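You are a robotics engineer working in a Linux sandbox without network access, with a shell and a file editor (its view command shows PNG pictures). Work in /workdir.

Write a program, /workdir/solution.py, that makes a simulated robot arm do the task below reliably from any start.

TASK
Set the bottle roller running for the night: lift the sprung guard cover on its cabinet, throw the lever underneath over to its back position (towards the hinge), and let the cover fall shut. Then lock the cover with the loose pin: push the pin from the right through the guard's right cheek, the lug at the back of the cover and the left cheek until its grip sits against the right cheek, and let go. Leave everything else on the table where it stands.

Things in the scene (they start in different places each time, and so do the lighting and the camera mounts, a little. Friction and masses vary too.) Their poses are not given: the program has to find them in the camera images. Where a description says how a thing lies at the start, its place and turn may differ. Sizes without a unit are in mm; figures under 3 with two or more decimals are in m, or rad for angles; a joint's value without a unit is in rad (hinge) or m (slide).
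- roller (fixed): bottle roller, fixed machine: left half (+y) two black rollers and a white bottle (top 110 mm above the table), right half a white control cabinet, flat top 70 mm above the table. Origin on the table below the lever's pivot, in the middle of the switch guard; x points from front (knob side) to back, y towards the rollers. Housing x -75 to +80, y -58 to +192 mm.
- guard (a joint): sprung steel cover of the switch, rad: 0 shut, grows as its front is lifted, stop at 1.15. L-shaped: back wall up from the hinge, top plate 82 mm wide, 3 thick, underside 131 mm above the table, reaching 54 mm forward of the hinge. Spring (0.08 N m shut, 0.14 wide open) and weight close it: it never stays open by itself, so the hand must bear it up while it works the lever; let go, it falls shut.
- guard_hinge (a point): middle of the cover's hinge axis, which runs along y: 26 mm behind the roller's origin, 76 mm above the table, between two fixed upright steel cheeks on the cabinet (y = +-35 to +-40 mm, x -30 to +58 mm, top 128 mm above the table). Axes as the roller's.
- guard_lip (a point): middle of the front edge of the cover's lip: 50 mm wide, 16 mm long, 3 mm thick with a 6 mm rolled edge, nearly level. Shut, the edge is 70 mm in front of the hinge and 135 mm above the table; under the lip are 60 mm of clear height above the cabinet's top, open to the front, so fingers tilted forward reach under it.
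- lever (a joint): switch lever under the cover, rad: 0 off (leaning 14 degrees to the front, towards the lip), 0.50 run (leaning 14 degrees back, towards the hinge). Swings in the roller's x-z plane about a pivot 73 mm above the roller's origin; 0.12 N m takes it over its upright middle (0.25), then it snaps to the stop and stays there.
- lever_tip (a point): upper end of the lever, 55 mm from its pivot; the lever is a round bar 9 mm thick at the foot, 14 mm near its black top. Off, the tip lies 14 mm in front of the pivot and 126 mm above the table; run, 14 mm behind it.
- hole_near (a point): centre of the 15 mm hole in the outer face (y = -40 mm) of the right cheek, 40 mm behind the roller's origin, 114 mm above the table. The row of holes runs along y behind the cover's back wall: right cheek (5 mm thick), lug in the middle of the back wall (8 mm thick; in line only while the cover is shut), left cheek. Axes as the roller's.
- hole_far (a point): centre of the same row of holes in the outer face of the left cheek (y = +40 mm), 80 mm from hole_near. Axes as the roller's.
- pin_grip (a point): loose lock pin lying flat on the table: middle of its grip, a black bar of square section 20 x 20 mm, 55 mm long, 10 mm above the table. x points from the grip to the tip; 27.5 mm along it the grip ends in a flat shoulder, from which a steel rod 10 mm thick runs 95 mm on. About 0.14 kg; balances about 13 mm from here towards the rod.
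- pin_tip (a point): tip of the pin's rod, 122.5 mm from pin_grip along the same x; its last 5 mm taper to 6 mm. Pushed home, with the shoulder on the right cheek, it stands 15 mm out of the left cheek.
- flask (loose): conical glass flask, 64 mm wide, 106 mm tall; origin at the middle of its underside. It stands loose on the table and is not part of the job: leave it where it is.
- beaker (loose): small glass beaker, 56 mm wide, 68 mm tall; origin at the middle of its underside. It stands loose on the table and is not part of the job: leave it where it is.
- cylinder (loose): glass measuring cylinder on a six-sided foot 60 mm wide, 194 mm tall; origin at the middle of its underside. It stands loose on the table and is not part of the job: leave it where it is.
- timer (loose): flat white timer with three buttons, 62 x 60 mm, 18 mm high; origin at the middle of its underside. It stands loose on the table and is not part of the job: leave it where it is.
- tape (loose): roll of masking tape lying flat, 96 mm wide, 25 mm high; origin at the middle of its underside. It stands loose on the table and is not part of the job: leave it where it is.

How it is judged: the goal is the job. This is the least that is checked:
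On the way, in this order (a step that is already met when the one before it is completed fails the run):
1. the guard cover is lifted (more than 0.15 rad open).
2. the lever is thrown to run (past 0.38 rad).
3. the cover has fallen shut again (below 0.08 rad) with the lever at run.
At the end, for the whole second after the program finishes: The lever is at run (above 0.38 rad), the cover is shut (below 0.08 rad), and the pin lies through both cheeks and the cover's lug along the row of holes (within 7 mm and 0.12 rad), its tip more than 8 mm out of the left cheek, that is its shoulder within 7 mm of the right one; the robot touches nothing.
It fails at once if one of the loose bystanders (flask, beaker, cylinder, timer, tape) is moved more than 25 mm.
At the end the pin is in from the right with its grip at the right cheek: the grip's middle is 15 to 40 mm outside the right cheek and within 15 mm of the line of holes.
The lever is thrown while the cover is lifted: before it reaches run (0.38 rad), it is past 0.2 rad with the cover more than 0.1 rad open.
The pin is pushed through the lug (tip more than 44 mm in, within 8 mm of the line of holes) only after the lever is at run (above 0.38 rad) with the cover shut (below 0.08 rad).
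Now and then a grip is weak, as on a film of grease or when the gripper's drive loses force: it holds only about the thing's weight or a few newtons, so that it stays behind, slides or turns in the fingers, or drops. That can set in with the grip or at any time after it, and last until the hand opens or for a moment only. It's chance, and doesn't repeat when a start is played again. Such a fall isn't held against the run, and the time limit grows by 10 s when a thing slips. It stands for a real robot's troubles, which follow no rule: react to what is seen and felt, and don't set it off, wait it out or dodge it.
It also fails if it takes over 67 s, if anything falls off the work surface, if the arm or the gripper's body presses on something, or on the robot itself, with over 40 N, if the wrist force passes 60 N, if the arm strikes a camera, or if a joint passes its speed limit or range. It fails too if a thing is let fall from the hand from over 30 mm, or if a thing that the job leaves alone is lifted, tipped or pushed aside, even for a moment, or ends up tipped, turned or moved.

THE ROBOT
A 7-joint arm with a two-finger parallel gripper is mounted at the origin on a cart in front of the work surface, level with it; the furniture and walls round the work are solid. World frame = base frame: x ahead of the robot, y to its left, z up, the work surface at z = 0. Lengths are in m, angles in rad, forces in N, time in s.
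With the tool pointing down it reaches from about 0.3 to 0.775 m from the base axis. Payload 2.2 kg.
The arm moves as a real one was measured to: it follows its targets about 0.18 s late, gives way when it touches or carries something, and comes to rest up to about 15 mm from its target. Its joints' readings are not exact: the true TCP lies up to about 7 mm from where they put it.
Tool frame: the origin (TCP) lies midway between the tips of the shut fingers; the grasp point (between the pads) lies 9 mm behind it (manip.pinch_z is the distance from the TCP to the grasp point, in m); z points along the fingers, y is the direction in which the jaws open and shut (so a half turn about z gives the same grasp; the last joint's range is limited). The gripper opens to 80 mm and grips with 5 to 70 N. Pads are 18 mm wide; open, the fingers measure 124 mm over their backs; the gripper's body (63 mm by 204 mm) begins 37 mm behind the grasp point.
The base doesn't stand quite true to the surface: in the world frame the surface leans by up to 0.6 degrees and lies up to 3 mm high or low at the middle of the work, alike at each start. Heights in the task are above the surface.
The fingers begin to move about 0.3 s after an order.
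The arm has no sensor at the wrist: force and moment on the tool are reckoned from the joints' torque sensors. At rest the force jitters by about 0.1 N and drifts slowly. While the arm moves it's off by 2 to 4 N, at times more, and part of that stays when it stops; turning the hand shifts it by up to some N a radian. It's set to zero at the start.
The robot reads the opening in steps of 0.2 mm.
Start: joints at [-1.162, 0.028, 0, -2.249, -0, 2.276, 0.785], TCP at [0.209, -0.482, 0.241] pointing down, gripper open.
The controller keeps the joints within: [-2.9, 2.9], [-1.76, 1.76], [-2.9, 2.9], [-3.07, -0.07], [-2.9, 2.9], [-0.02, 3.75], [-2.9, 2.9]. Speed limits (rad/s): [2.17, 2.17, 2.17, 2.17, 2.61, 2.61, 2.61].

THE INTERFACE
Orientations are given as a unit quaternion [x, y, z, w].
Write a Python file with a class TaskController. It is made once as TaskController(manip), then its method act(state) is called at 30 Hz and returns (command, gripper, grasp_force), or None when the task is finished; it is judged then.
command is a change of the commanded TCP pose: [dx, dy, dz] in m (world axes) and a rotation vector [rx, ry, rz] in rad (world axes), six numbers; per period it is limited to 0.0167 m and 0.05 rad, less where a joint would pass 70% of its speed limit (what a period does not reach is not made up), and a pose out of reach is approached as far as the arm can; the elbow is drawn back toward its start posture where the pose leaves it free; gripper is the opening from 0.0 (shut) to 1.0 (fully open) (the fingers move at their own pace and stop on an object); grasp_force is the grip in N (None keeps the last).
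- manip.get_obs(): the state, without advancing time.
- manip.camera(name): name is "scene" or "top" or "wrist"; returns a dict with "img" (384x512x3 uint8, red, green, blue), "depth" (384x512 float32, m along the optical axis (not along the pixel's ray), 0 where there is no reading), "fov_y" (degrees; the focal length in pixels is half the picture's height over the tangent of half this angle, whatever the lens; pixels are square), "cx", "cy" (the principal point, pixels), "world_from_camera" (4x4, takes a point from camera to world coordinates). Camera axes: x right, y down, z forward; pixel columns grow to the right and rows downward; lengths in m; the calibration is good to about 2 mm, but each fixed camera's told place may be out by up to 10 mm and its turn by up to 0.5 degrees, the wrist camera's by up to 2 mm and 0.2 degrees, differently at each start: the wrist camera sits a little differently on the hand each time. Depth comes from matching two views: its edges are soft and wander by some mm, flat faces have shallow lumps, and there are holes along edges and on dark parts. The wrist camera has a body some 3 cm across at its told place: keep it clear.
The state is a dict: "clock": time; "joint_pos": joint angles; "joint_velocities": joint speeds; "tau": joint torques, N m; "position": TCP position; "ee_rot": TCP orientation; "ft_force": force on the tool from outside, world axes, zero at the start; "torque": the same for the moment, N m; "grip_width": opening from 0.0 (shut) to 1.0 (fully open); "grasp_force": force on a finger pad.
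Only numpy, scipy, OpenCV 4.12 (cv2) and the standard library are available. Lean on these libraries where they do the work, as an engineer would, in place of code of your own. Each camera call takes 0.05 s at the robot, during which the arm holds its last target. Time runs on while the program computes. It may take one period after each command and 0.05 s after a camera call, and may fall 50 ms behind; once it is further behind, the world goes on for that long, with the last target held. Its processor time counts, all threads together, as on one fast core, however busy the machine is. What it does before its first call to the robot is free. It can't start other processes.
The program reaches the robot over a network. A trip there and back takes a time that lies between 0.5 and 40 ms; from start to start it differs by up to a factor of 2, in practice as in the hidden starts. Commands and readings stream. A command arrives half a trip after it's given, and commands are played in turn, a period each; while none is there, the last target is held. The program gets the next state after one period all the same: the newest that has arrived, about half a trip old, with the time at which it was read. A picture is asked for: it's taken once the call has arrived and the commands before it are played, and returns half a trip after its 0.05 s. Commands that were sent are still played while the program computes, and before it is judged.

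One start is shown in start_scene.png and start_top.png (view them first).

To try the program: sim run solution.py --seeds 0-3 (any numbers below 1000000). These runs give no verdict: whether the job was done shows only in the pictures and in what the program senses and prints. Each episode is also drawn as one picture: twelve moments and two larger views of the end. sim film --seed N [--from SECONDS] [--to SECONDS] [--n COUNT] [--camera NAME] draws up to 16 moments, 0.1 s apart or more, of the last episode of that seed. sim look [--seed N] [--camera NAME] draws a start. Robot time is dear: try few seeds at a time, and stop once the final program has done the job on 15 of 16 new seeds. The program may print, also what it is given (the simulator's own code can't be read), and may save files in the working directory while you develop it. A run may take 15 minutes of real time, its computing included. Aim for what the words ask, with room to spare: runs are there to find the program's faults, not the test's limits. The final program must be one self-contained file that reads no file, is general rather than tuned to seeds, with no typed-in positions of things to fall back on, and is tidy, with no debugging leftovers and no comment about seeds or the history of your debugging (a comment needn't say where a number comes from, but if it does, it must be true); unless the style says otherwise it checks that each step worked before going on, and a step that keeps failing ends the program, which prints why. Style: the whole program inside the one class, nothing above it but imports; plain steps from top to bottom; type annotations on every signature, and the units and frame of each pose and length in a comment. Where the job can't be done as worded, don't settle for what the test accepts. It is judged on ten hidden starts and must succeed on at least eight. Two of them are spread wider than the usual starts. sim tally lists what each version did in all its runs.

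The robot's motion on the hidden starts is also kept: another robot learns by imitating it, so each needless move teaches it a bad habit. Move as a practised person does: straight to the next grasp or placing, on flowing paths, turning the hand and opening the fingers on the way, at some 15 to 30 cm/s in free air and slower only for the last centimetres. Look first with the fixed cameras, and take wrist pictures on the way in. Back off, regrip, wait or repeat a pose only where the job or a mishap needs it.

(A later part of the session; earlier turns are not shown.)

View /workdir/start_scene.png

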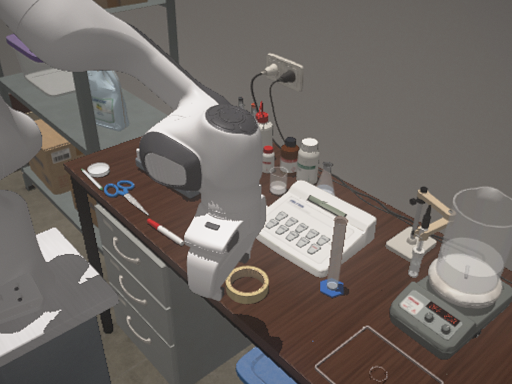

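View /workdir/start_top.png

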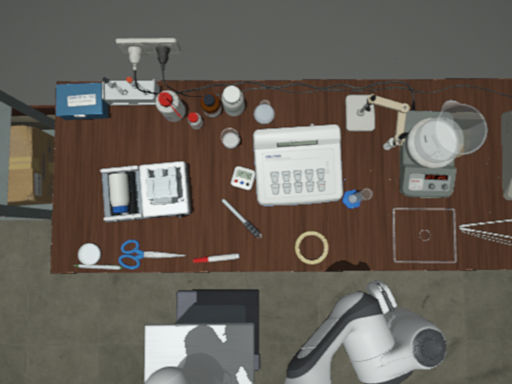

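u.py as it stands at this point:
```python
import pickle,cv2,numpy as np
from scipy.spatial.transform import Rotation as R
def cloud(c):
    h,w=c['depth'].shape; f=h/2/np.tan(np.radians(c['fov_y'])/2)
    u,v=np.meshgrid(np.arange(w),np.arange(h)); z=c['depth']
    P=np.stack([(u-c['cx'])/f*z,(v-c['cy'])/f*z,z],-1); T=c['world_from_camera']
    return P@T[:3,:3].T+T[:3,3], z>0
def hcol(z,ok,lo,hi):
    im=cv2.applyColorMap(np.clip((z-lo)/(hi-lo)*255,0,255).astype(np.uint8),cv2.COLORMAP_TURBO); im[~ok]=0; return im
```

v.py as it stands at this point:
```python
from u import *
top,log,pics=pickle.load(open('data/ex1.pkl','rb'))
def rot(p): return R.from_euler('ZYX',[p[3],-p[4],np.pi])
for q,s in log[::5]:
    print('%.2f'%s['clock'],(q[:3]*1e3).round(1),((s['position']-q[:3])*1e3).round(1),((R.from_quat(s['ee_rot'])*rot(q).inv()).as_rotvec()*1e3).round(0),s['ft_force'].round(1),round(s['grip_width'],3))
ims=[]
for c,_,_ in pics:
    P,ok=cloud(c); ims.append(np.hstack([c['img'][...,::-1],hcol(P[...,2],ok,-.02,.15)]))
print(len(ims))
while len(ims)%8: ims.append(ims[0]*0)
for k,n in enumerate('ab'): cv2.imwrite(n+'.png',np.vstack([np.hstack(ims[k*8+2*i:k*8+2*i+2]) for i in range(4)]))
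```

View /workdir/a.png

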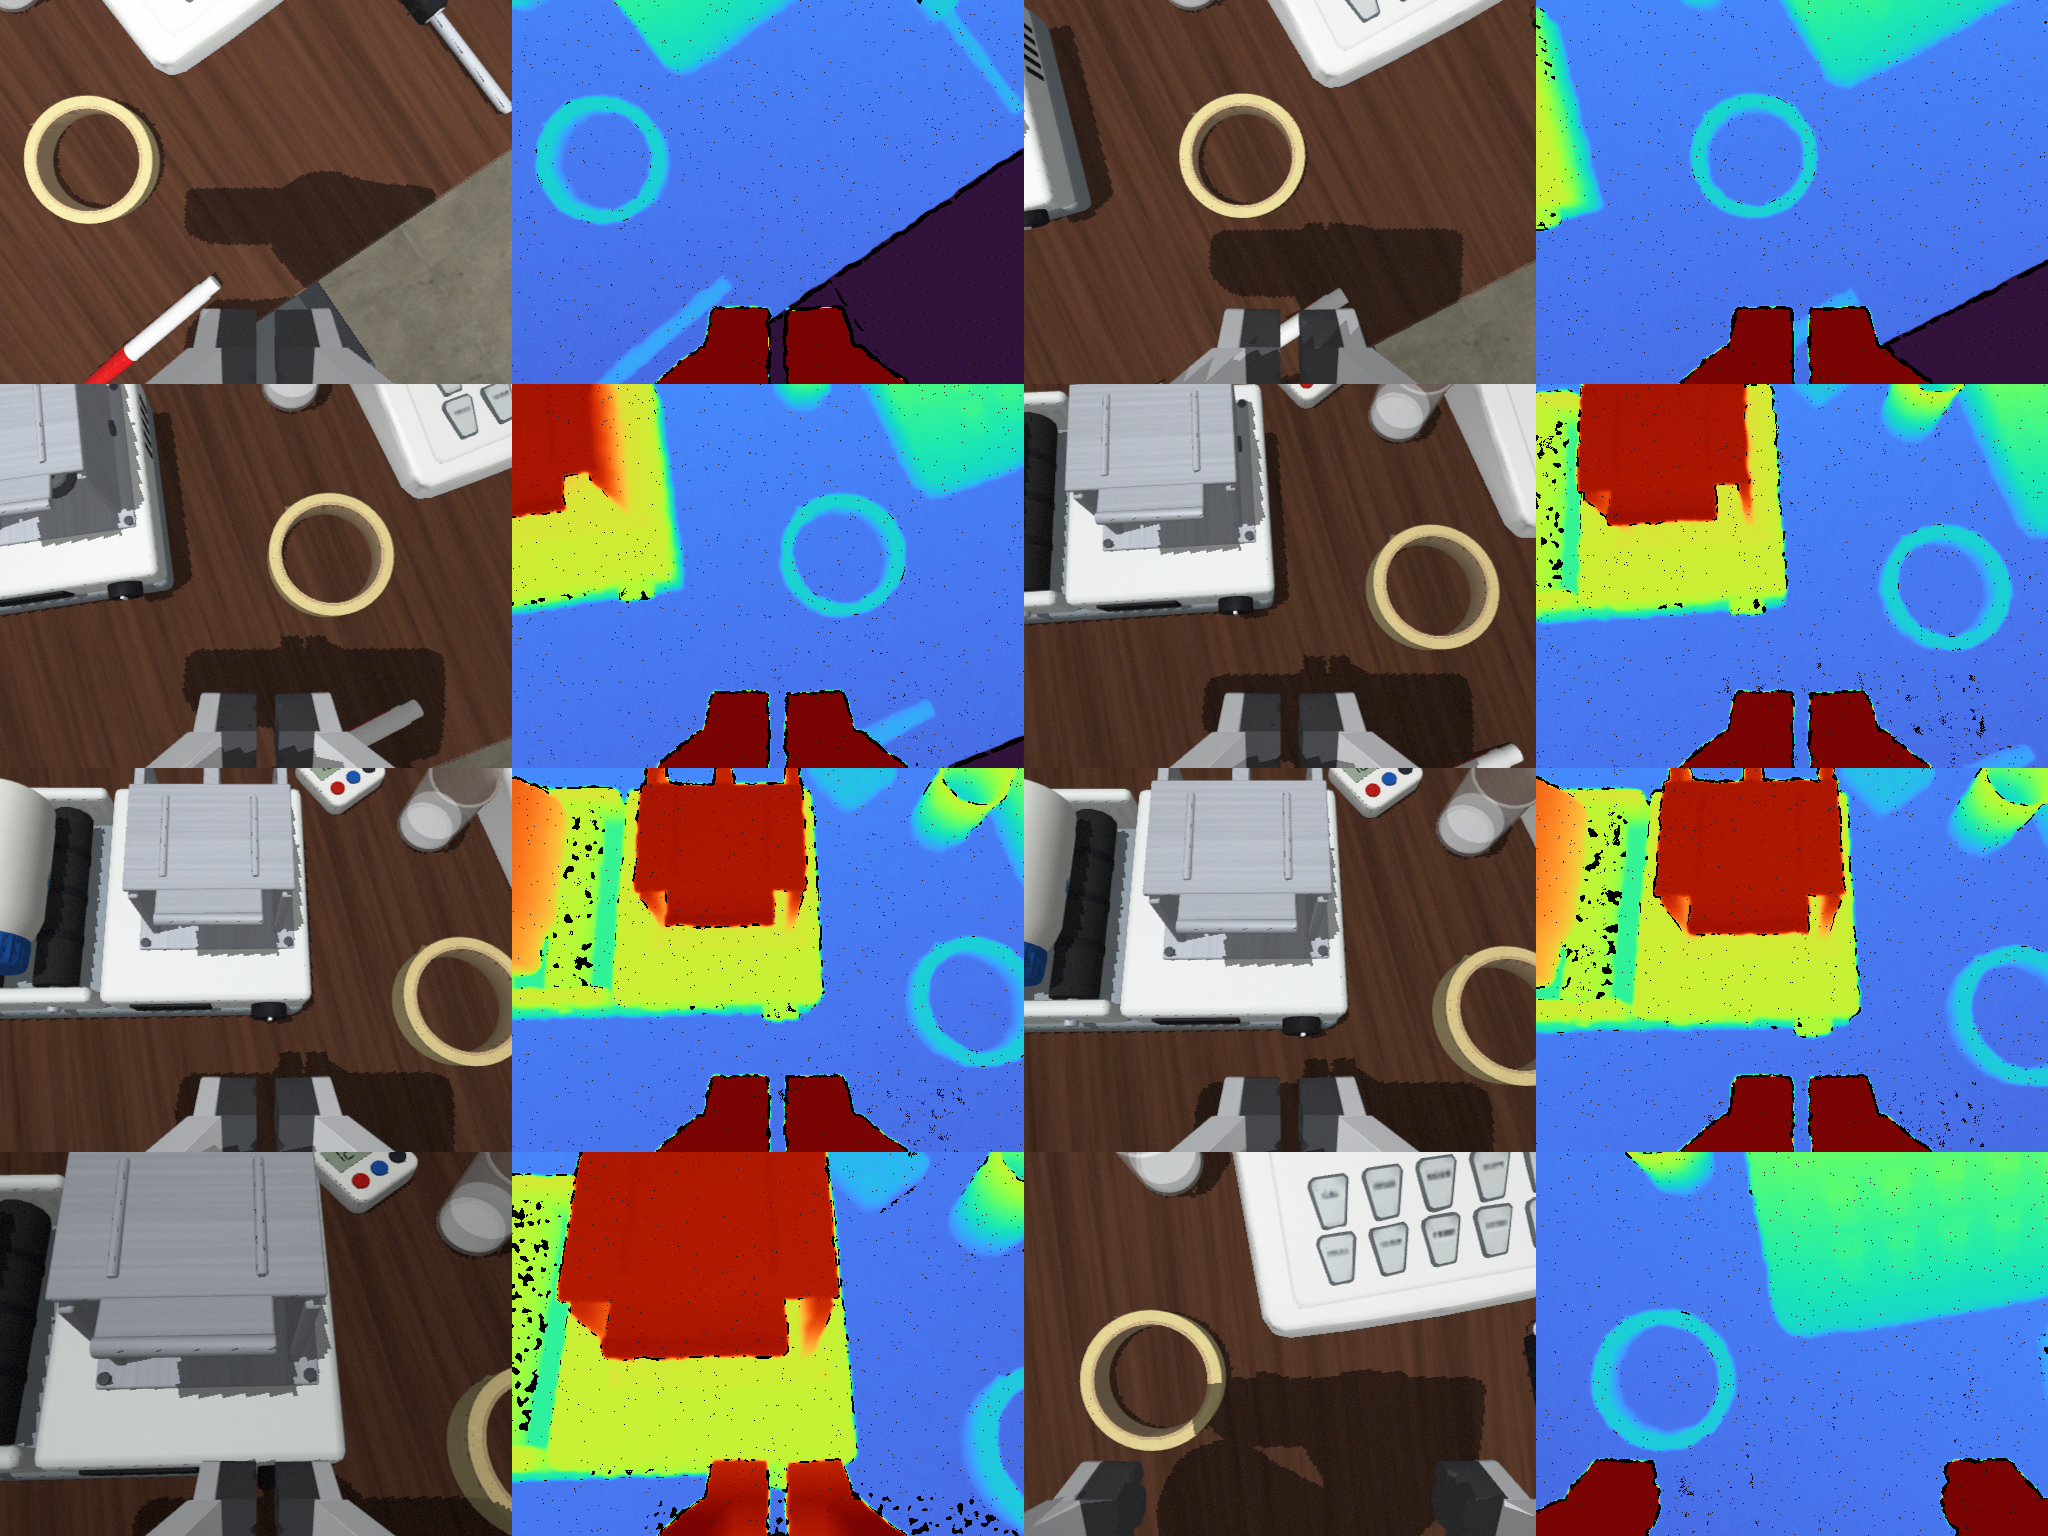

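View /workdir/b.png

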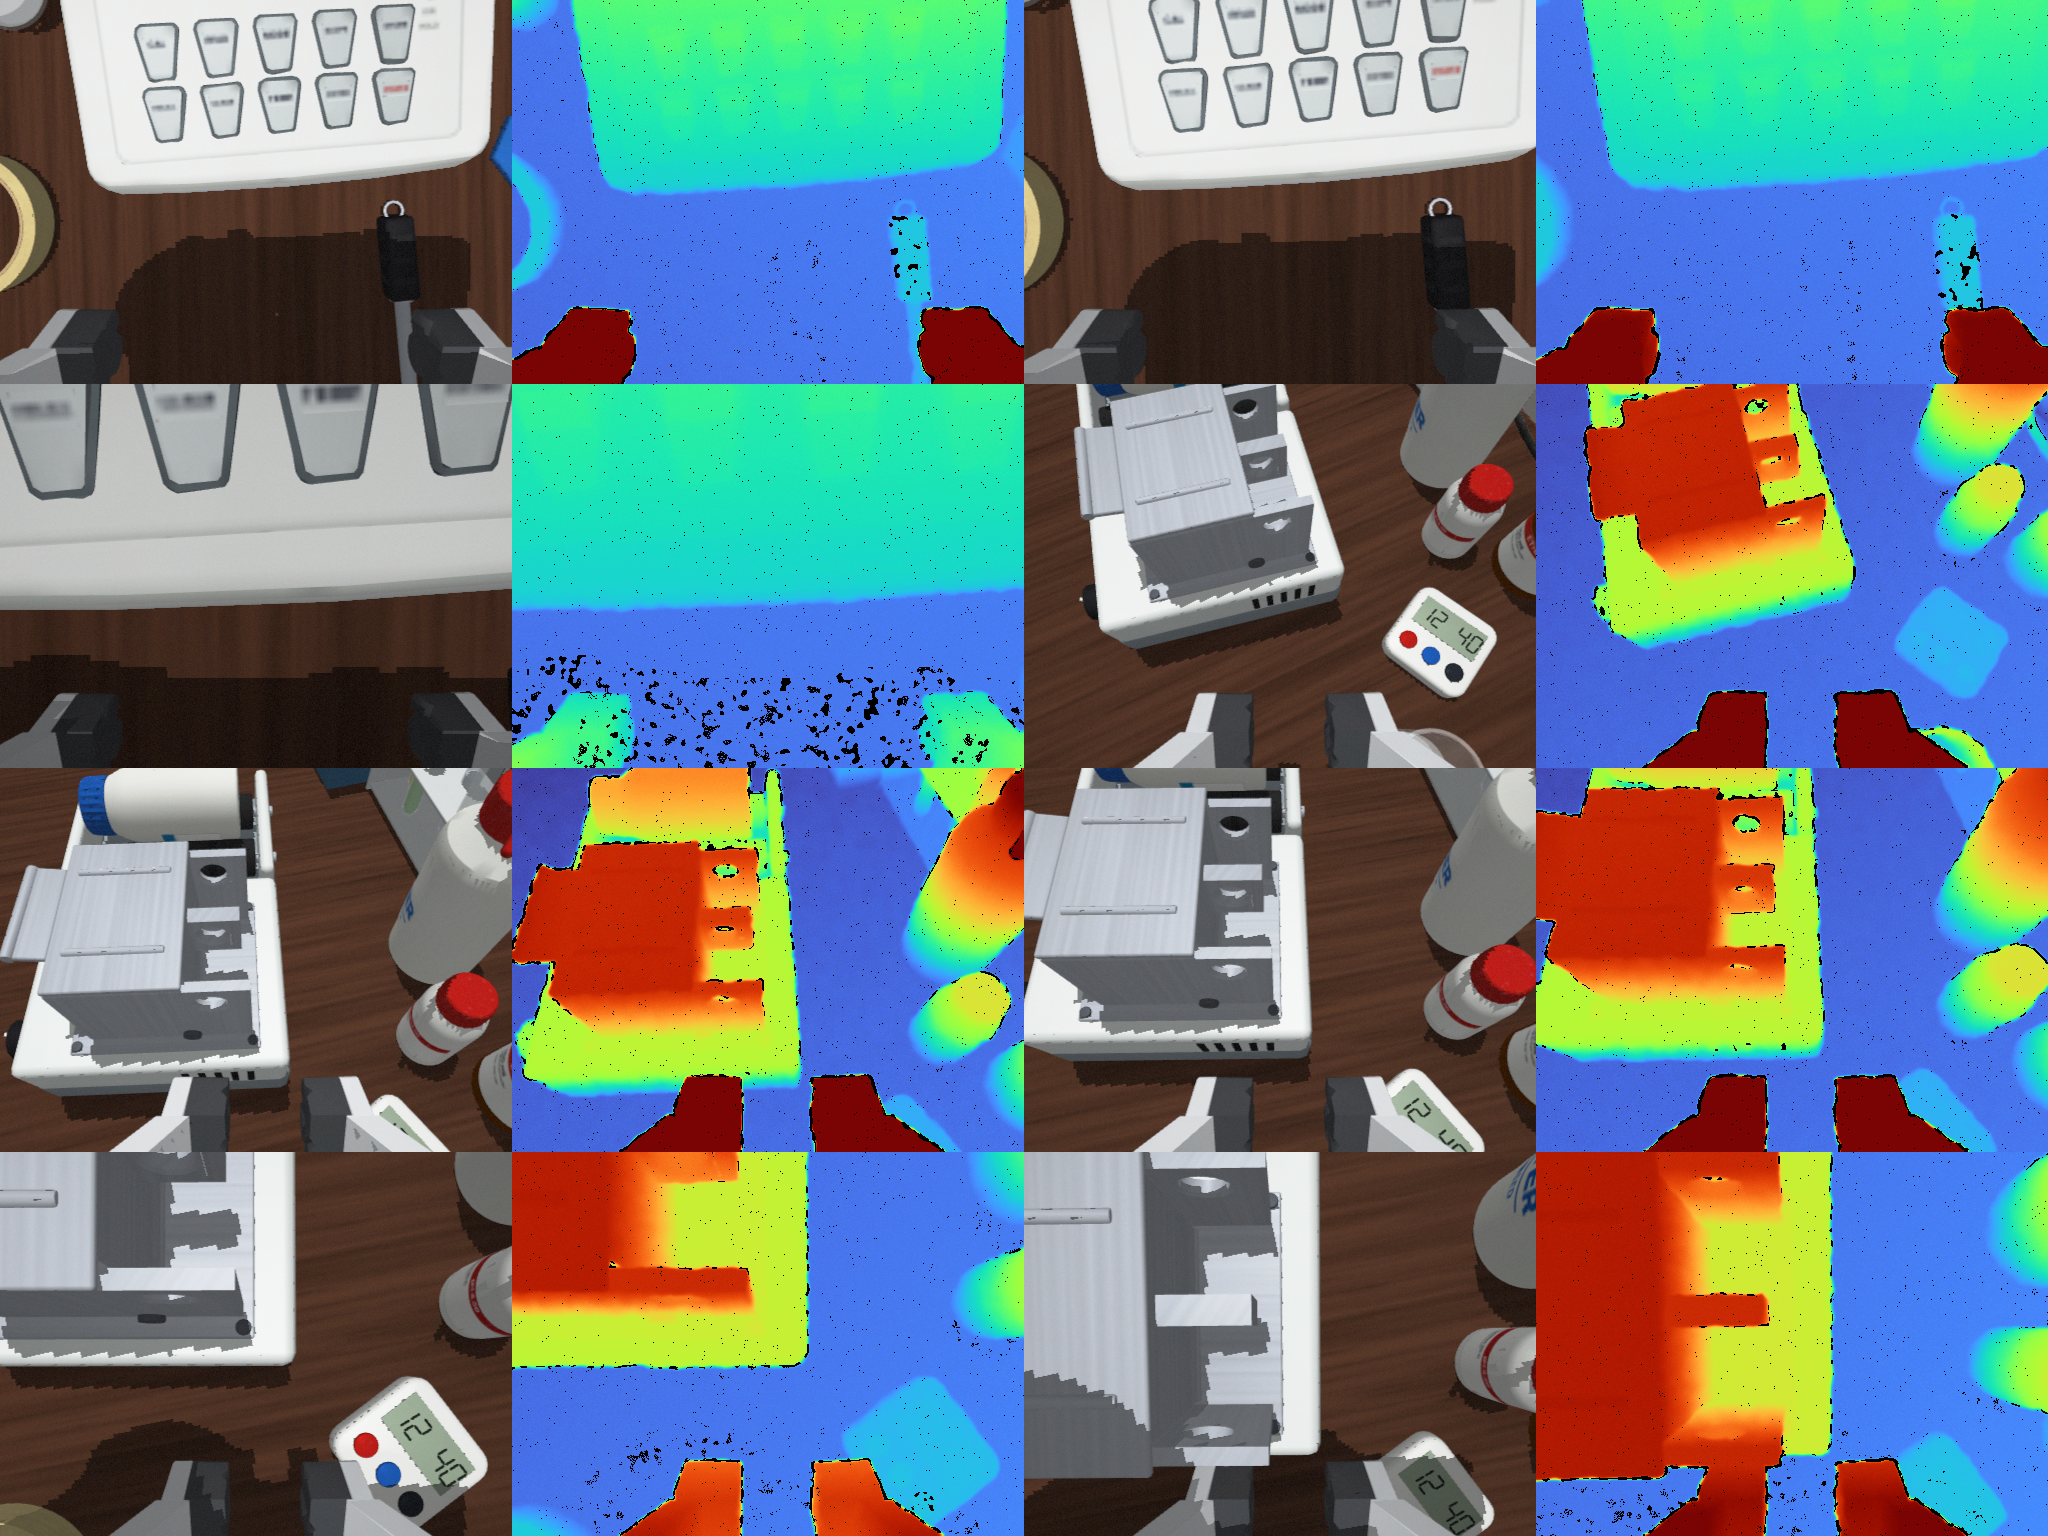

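```bash
cd /workdir; cat >> u.py <<'E'
def rot(p): return R.from_euler('ZYX',[p[3],-p[4],np.pi])
DH=[(0,.333,0),(0,0,-np.pi/2),(0,.316,np.pi/2),(.0825,0,np.pi/2),(-.0825,.384,-np.pi/2),(0,0,np.pi/2),(.088,0,np.pi/2)]
def fk(q,L=.107+.1034):
    T=np.eye(4);Z=[];O=[]
    for (a,d,al),t in zip(DH,q):
        ca,sa,c,s=np.cos(al),np.sin(al),np.cos(t),np.sin(t)
        T=T@np.array([[c,-s,0,a],[s*ca,c*ca,-sa,-d*sa],[s*sa,c*sa,ca,d*ca],[0,0,0,1]]);Z.append(T[:3,2]);O.append(T[:3,3])
    E=np.eye(4);E[:3,:3]=R.from_euler('z',-np.pi/4).as_matrix();E[2,3]=L;T=T@E
    Z=np.array(Z);O=np.array(O)
    return T,np.vstack([np.cross(Z,T[:3,3]-O).T,Z.T])
E
cat > v.py <<'E'
from u import *
np.set_printoptions(suppress=True,linewidth=200)
top,log,pics=pickle.load(open('data/ex1.pkl','rb'))
for q,s in log[::100]:
    T,J=fk(s['joint_pos']); print((T[:3,:3].T@(s['position']-T[:3,3])*1e3).round(2),(R.from_quat(s['ee_rot'])*R.from_matrix(T[:3,:3]).inv()).as_rotvec().round(4))
for q,s in log[:300:4]:
    print('%.2f'%s['clock'],s['joint_pos'].round(2),s['joint_velocities'].round(2))
for c,a,b in pics:
    T=c['world_from_camera']@np.linalg.inv([[0,-.9451,-.3267,.0703],[1,0,0,-.0028],[0,-.3267,.9451,-.0922],[0,0,0,1]])
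    print(a['clock'],b['clock'],((T[:3,3]-a['position'])*1e3).round(1),((T[:3,3]-b['position'])*1e3).round(1))
E
python3 v.py
```

View /workdir/pics/film_9_0.png

```text
[-0.  -0.   8.8] [ 0. -0. -0.]
[ 0.  -0.   8.8] [ 0. -0. -0.]
[ 0.  -0.   8.8] [ 0. -0. -0.]
[ 0.  -0.   8.8] [ 0. -0. -0.]
[ 0.  -0.   8.8] [ 0.  0. -0.]
[0.  0.  8.8] [ 0.  0. -0.]
[ 0.  -0.   8.8] [ 0.  0. -0.]
[0.  0.  8.8] [ 0.  0. -0.]
0.00 [-1.16  0.03  0.   -2.25 -0.    2.28  0.79] [-0. -0. -0.  0.  0.  0. -0.]
0.19 [-1.16  0.03  0.   -2.25 -0.    2.28  0.79] [-0.  0.  0. -0.  0.  0.  0.]
0.33 [-1.16  0.03  0.   -2.25  0.    2.28  0.79] [ 0.   -0.    0.01 -0.   -0.   -0.   -0.  ]
0.46 [-1.16  0.03  0.   -2.25 -0.    2.28  0.79] [ 0.04 -0.01  0.04 -0.04 -0.    0.01  0.  ]
0.59 [-1.15  0.02  0.01 -2.26  0.    2.29  0.79] [ 0.07 -0.1   0.07 -0.18  0.    0.14  0.  ]
0.72 [-1.14  0.    0.02 -2.3   0.    2.31  0.79] [ 0.11 -0.2   0.1  -0.32 -0.    0.22  0.  ]
0.86 [-1.12 -0.03  0.04 -2.35 -0.    2.34  0.79] [ 0.15 -0.29  0.12 -0.42  0.    0.28  0.  ]
0.99 [-1.1  -0.07  0.06 -2.41 -0.    2.38  0.79] [ 0.19 -0.34  0.15 -0.49  0.    0.32 -0.  ]
1.12 [-1.07 -0.12  0.08 -2.48  0.    2.43  0.79] [ 0.24 -0.38  0.17 -0.53  0.02  0.36  0.  ]
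1.26 [-1.04 -0.17  0.1  -2.55  0.01  2.48  0.79] [ 0.3  -0.39  0.19 -0.54  0.11  0.38  0.  ]
1.39 [-0.99 -0.23  0.13 -2.62  0.03  2.53  0.79] [ 0.37 -0.39  0.21 -0.54  0.15  0.4   0.01]
1.52 [-0.94 -0.28  0.15 -2.69  0.05  2.58  0.79] [ 0.44 -0.37  0.23 -0.51  0.17  0.41  0.07]
1.66 [-0.87 -0.32  0.19 -2.75  0.07  2.64  0.81] [ 0.49 -0.31  0.26 -0.45  0.18  0.42  0.13]
1.79 [-0.81 -0.36  0.23 -2.81  0.1   2.7   0.83] [ 0.51 -0.24  0.31 -0.38  0.18  0.44  0.19]
1.93 [-0.74 -0.39  0.27 -2.85  0.12  2.76  0.85] [ 0.5  -0.15  0.37 -0.3   0.17  0.45  0.24]
2.12 [-0.65 -0.4   0.35 -2.9   0.15  2.85  0.91] [ 0.38  0.    0.42 -0.15  0.08  0.43  0.31]
2.26 [-0.61 -0.4   0.4  -2.91  0.15  2.89  0.94] [ 0.19 -0.    0.33 -0.09  0.01  0.33  0.21]
2.39 [-0.59 -0.4   0.45 -2.92  0.15  2.94  0.98] [ 0.13  0.01  0.54 -0.04 -0.    0.38  0.31]
2.60 [-0.58 -0.39  0.58 -2.92  0.15  3.01  1.04] [-0.    0.07  0.43 -0.    0.    0.24  0.24]
2.73 [-0.59 -0.37  0.64 -2.92  0.15  3.06  1.07] [-0.17  0.11  0.64  0.   -0.03  0.37  0.26]
2.93 [-0.66 -0.35  0.8  -2.91  0.12  3.13  1.14] [-0.47  0.12  0.84  0.12 -0.2   0.29  0.36]
3.07 [-0.71 -0.34  0.89 -2.9   0.1   3.16  1.18] [-0.48  0.08  0.67  0.12 -0.15  0.2   0.22]
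3.20 [-0.79 -0.33  0.99 -2.88  0.08  3.18  1.21] [-0.6   0.07  0.8   0.15 -0.18  0.2   0.24]
3.40 [-0.89 -0.32  1.13 -2.85  0.05  3.21  1.25] [-0.36  0.02  0.46  0.1  -0.08  0.08  0.13]
3.53 [-0.94 -0.31  1.19 -2.84  0.04  3.23  1.26] [-0.35  0.01  0.43  0.09 -0.1   0.09  0.12]
3.67 [-0.98 -0.31  1.24 -2.83  0.02  3.24  1.28] [-0.24  0.    0.27  0.06 -0.11  0.05  0.11]
3.80 [-1.   -0.31  1.26 -2.82  0.01  3.24  1.29] [-0.1   0.    0.08  0.03 -0.1   0.01  0.08]
3.93 [-1.01 -0.31  1.27 -2.82 -0.    3.24  1.3 ] [-0.03  0.    0.01  0.01 -0.09  0.01  0.07]
4.07 [-1.02 -0.31  1.27 -2.82 -0.02  3.24  1.31] [-0.02  0.    0.    0.   -0.08  0.    0.06]
4.20 [-1.02 -0.31  1.27 -2.82 -0.03  3.24  1.32] [-0.01 -0.   -0.    0.   -0.08  0.    0.06]
4.33 [-1.02 -0.31  1.27 -2.82 -0.04  3.24  1.33] [-0.01 -0.    0.    0.   -0.07  0.    0.06]
4.47 [-1.02 -0.31  1.27 -2.82 -0.05  3.24  1.34] [-0.01 -0.   -0.   -0.   -0.07  0.    0.06]
4.60 [-1.02 -0.31  1.27 -2.82 -0.05  3.24  1.34] [-0.01 -0.   -0.    0.   -0.07  0.    0.06]
4.73 [-1.02 -0.31  1.27 -2.82 -0.06  3.24  1.35] [-0.01 -0.   -0.    0.   -0.06  0.    0.05]
4.93 [-1.03 -0.31  1.27 -2.82 -0.07  3.24  1.36] [-0.01  0.    0.    0.   -0.05  0.    0.04]
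5.07 [-1.03 -0.31  1.27 -2.82 -0.08  3.25  1.37] [-0.07  0.    0.04  0.   -0.06  0.03  0.04]
5.20 [-1.07 -0.31  1.31 -2.81 -0.09  3.26  1.38] [-0.66 -0.    0.65  0.03 -0.08  0.22  0.11]
5.33 [-1.2  -0.31  1.44 -2.81 -0.1   3.3   1.39] [-1.23 -0.    1.2   0.07 -0.08  0.41  0.14]
5.53 [-1.48 -0.32  1.69 -2.79 -0.12  3.4   1.43] [-1.14 -0.09  1.02  0.1  -0.15  0.36  0.15]
5.67 [-1.61 -0.33  1.82 -2.77 -0.15  3.44  1.45] [-1.01 -0.2   0.92  0.13 -0.19  0.41  0.26]
5.80 [-1.74 -0.37  1.93 -2.75 -0.17  3.5   1.49] [-0.83 -0.39  0.76  0.15 -0.16  0.4   0.31]
5.93 [-1.83 -0.43  2.02 -2.73 -0.19  3.55  1.53] [-0.51 -0.43  0.5   0.14 -0.05  0.3   0.26]
6.07 [-1.87 -0.48  2.07 -2.72 -0.19  3.58  1.56] [-0.23 -0.31  0.25  0.09 -0.    0.15  0.16]
6.20 [-1.89 -0.51  2.09 -2.71 -0.19  3.59  1.57] [-0.06 -0.13  0.07  0.04  0.    0.04  0.07]
6.33 [-1.9  -0.52  2.09 -2.71 -0.19  3.59  1.58] [-0.01 -0.02  0.02  0.01  0.   -0.    0.01]
6.47 [-1.9  -0.52  2.09 -2.71 -0.19  3.59  1.58] [-0.  0. -0.  0.  0. -0.  0.]
6.60 [-1.9  -0.52  2.09 -2.71 -0.19  3.59  1.58] [-0.  0. -0.  0.  0.  0.  0.]
6.73 [-1.9  -0.52  2.09 -2.71 -0.19  3.59  1.58] [ 0. -0.  0.  0. -0.  0.  0.]
6.87 [-1.9  -0.52  2.09 -2.71 -0.19  3.59  1.58] [-0.  0. -0. -0.  0.  0.  0.]
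7.00 [-1.9  -0.52  2.09 -2.71 -0.19  3.59  1.58] [-0.  0. -0.  0.  0. -0.  0.]
7.13 [-1.9  -0.52  2.09 -2.71 -0.19  3.59  1.58] [ 0.  0.  0.  0.  0. -0. -0.]
7.34 [-1.9  -0.52  2.09 -2.71 -0.19  3.59  1.58] [ 0. -0. -0.  0. -0.  0.  0.]
7.47 [-1.9  -0.52  2.09 -2.71 -0.19  3.59  1.58] [-0.04  0.    0.    0.   -0.09  0.    0.  ]
7.61 [-1.91 -0.51  2.08 -2.71 -0.22  3.58  1.58] [-0.05  0.15 -0.16 -0.   -0.32 -0.26  0.  ]
7.74 [-1.91 -0.47  2.04 -2.71 -0.28  3.51  1.58] [-0.    0.55 -0.41  0.02 -0.56 -0.68 -0.  ]
7.88 [-1.9  -0.37  1.97 -2.7  -0.36  3.4   1.56] [ 0.3   0.94 -0.87  0.07 -0.54 -1.06 -0.33]
8.01 [-1.82 -0.24  1.81 -2.69 -0.43  3.27  1.52] [ 0.91  0.94 -1.34  0.08 -0.54 -0.8  -0.21]
8.14 [-1.67 -0.14  1.63 -2.68 -0.48  3.19  1.5 ] [ 1.25  0.54 -1.42  0.   -0.13 -0.42 -0.22]
8.28 [-1.49 -0.09  1.44 -2.68 -0.47  3.14  1.46] [ 1.43  0.17 -1.41 -0.    0.29 -0.29 -0.41]
8.41 [-1.29 -0.08  1.25 -2.68 -0.39  3.1   1.37] [ 1.52  0.   -1.37 -0.01  0.97 -0.31 -0.84]
8.54 [-1.09 -0.08  1.07 -2.68 -0.22  3.05  1.23] [ 1.51 -0.03 -1.37 -0.    1.52 -0.47 -1.35]
8.68 [-0.91 -0.1   0.9  -2.68 -0.04  2.98  1.06] [ 1.02 -0.17 -1.04  0.05  0.99 -0.56 -1.  ]
8.81 [-0.81 -0.12  0.79 -2.67  0.04  2.92  0.97] [ 0.54 -0.15 -0.6   0.07  0.27 -0.35 -0.37]
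8.94 [-0.76 -0.13  0.73 -2.67  0.05  2.89  0.94] [ 0.32 -0.05 -0.37  0.01 -0.   -0.08 -0.1 ]
9.07 [-0.72 -0.13  0.68 -2.67  0.05  2.89  0.92] [ 0.23  0.   -0.39  0.   -0.   -0.01 -0.24]
9.21 [-0.7  -0.13  0.62 -2.67  0.06  2.89  0.87] [ 0.16  0.01 -0.5   0.    0.08 -0.   -0.51]
9.34 [-0.68 -0.13  0.55 -2.67  0.08  2.89  0.78] [ 0.12  0.09 -0.58 -0.    0.24  0.   -0.81]
9.47 [-0.66 -0.11  0.47 -2.66  0.12  2.89  0.66] [ 0.07  0.18 -0.59  0.06  0.38  0.03 -1.05]
9.61 [-0.66 -0.08  0.4  -2.65  0.18  2.89  0.51] [-0.    0.27 -0.54  0.18  0.48 -0.   -1.19]
9.74 [-0.66 -0.04  0.33 -2.62  0.24  2.89  0.35] [-0.02  0.33 -0.47  0.27  0.48 -0.   -1.16]
9.94 [-0.68  0.03  0.26 -2.56  0.32  2.89  0.15] [-0.13  0.3  -0.19  0.26  0.19 -0.02 -0.66]
10.07 [-0.7   0.06  0.24 -2.53  0.34  2.88  0.07] [-0.14  0.25 -0.14  0.26  0.19 -0.09 -0.61]
10.21 [-0.72  0.09  0.23 -2.49  0.36  2.87 -0.  ] [-0.16  0.22 -0.11  0.27  0.12 -0.12 -0.5 ]
10.34 [-0.74  0.12  0.21 -2.46  0.37  2.85 -0.06] [-0.11  0.17 -0.07  0.2   0.06 -0.09 -0.31]
10.47 [-0.75  0.14  0.21 -2.44  0.38  2.85 -0.08] [-0.01  0.08 -0.03  0.09  0.02 -0.03 -0.1 ]
2.025 2.0917 [ 1.9  4.5 -0.3] [ -5.8 -13.6   0.9]
2.425 2.5 [1.5 3.7 0.2] [ -5.4 -13.6  -0.2]
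2.8333 2.9 [ 0.9  2.9 -0.4] [-3.1 -9.1  1.2]
3.2333 3.3 [ 1.   1.8 -0.2] [-2.8 -5.6  0.6]
4.8333 4.9 [ 0.  -0.1  0. ] [ 0.  -0.2  0.1]
5.4 5.4667 [ 0.7  0.1 -1.3] [-2.3 -0.5  4. ]
7.1667 7.2417 [-0.  -0.1  0. ] [-0.  -0.1  0. ]
9.775 9.8417 [-0.1 -4.2 -0.6] [ 0.2 12.1  2. ]
11.3083 11.375 [ 0.  -0.1  0. ] [ 0.1 -0.   0. ]
11.875 11.9417 [ 0.1 -0.  -2.7] [-0.3 -0.4  9.1]
13.4417 13.5083 [ 0.1 -0.1  0.1] [-0.1  0.  -0.1]
15.9083 15.9833 [ 2.5  2.1 -0.4] [-7.9 -7.1  1.4]
17.2833 17.35 [ 0.1 -0.  -0. ] [0.1 0.  0.2]
17.85 17.9167 [ 0.4 -0.1 -1.2] [-0.8  0.2  4. ]
19.4167 19.4833 [ 0.1 -0.   0. ] [0.1 0.  0.1]
27.6833 27.75 [0.1 0.  0. ] [0.1 0.  0. ]
```

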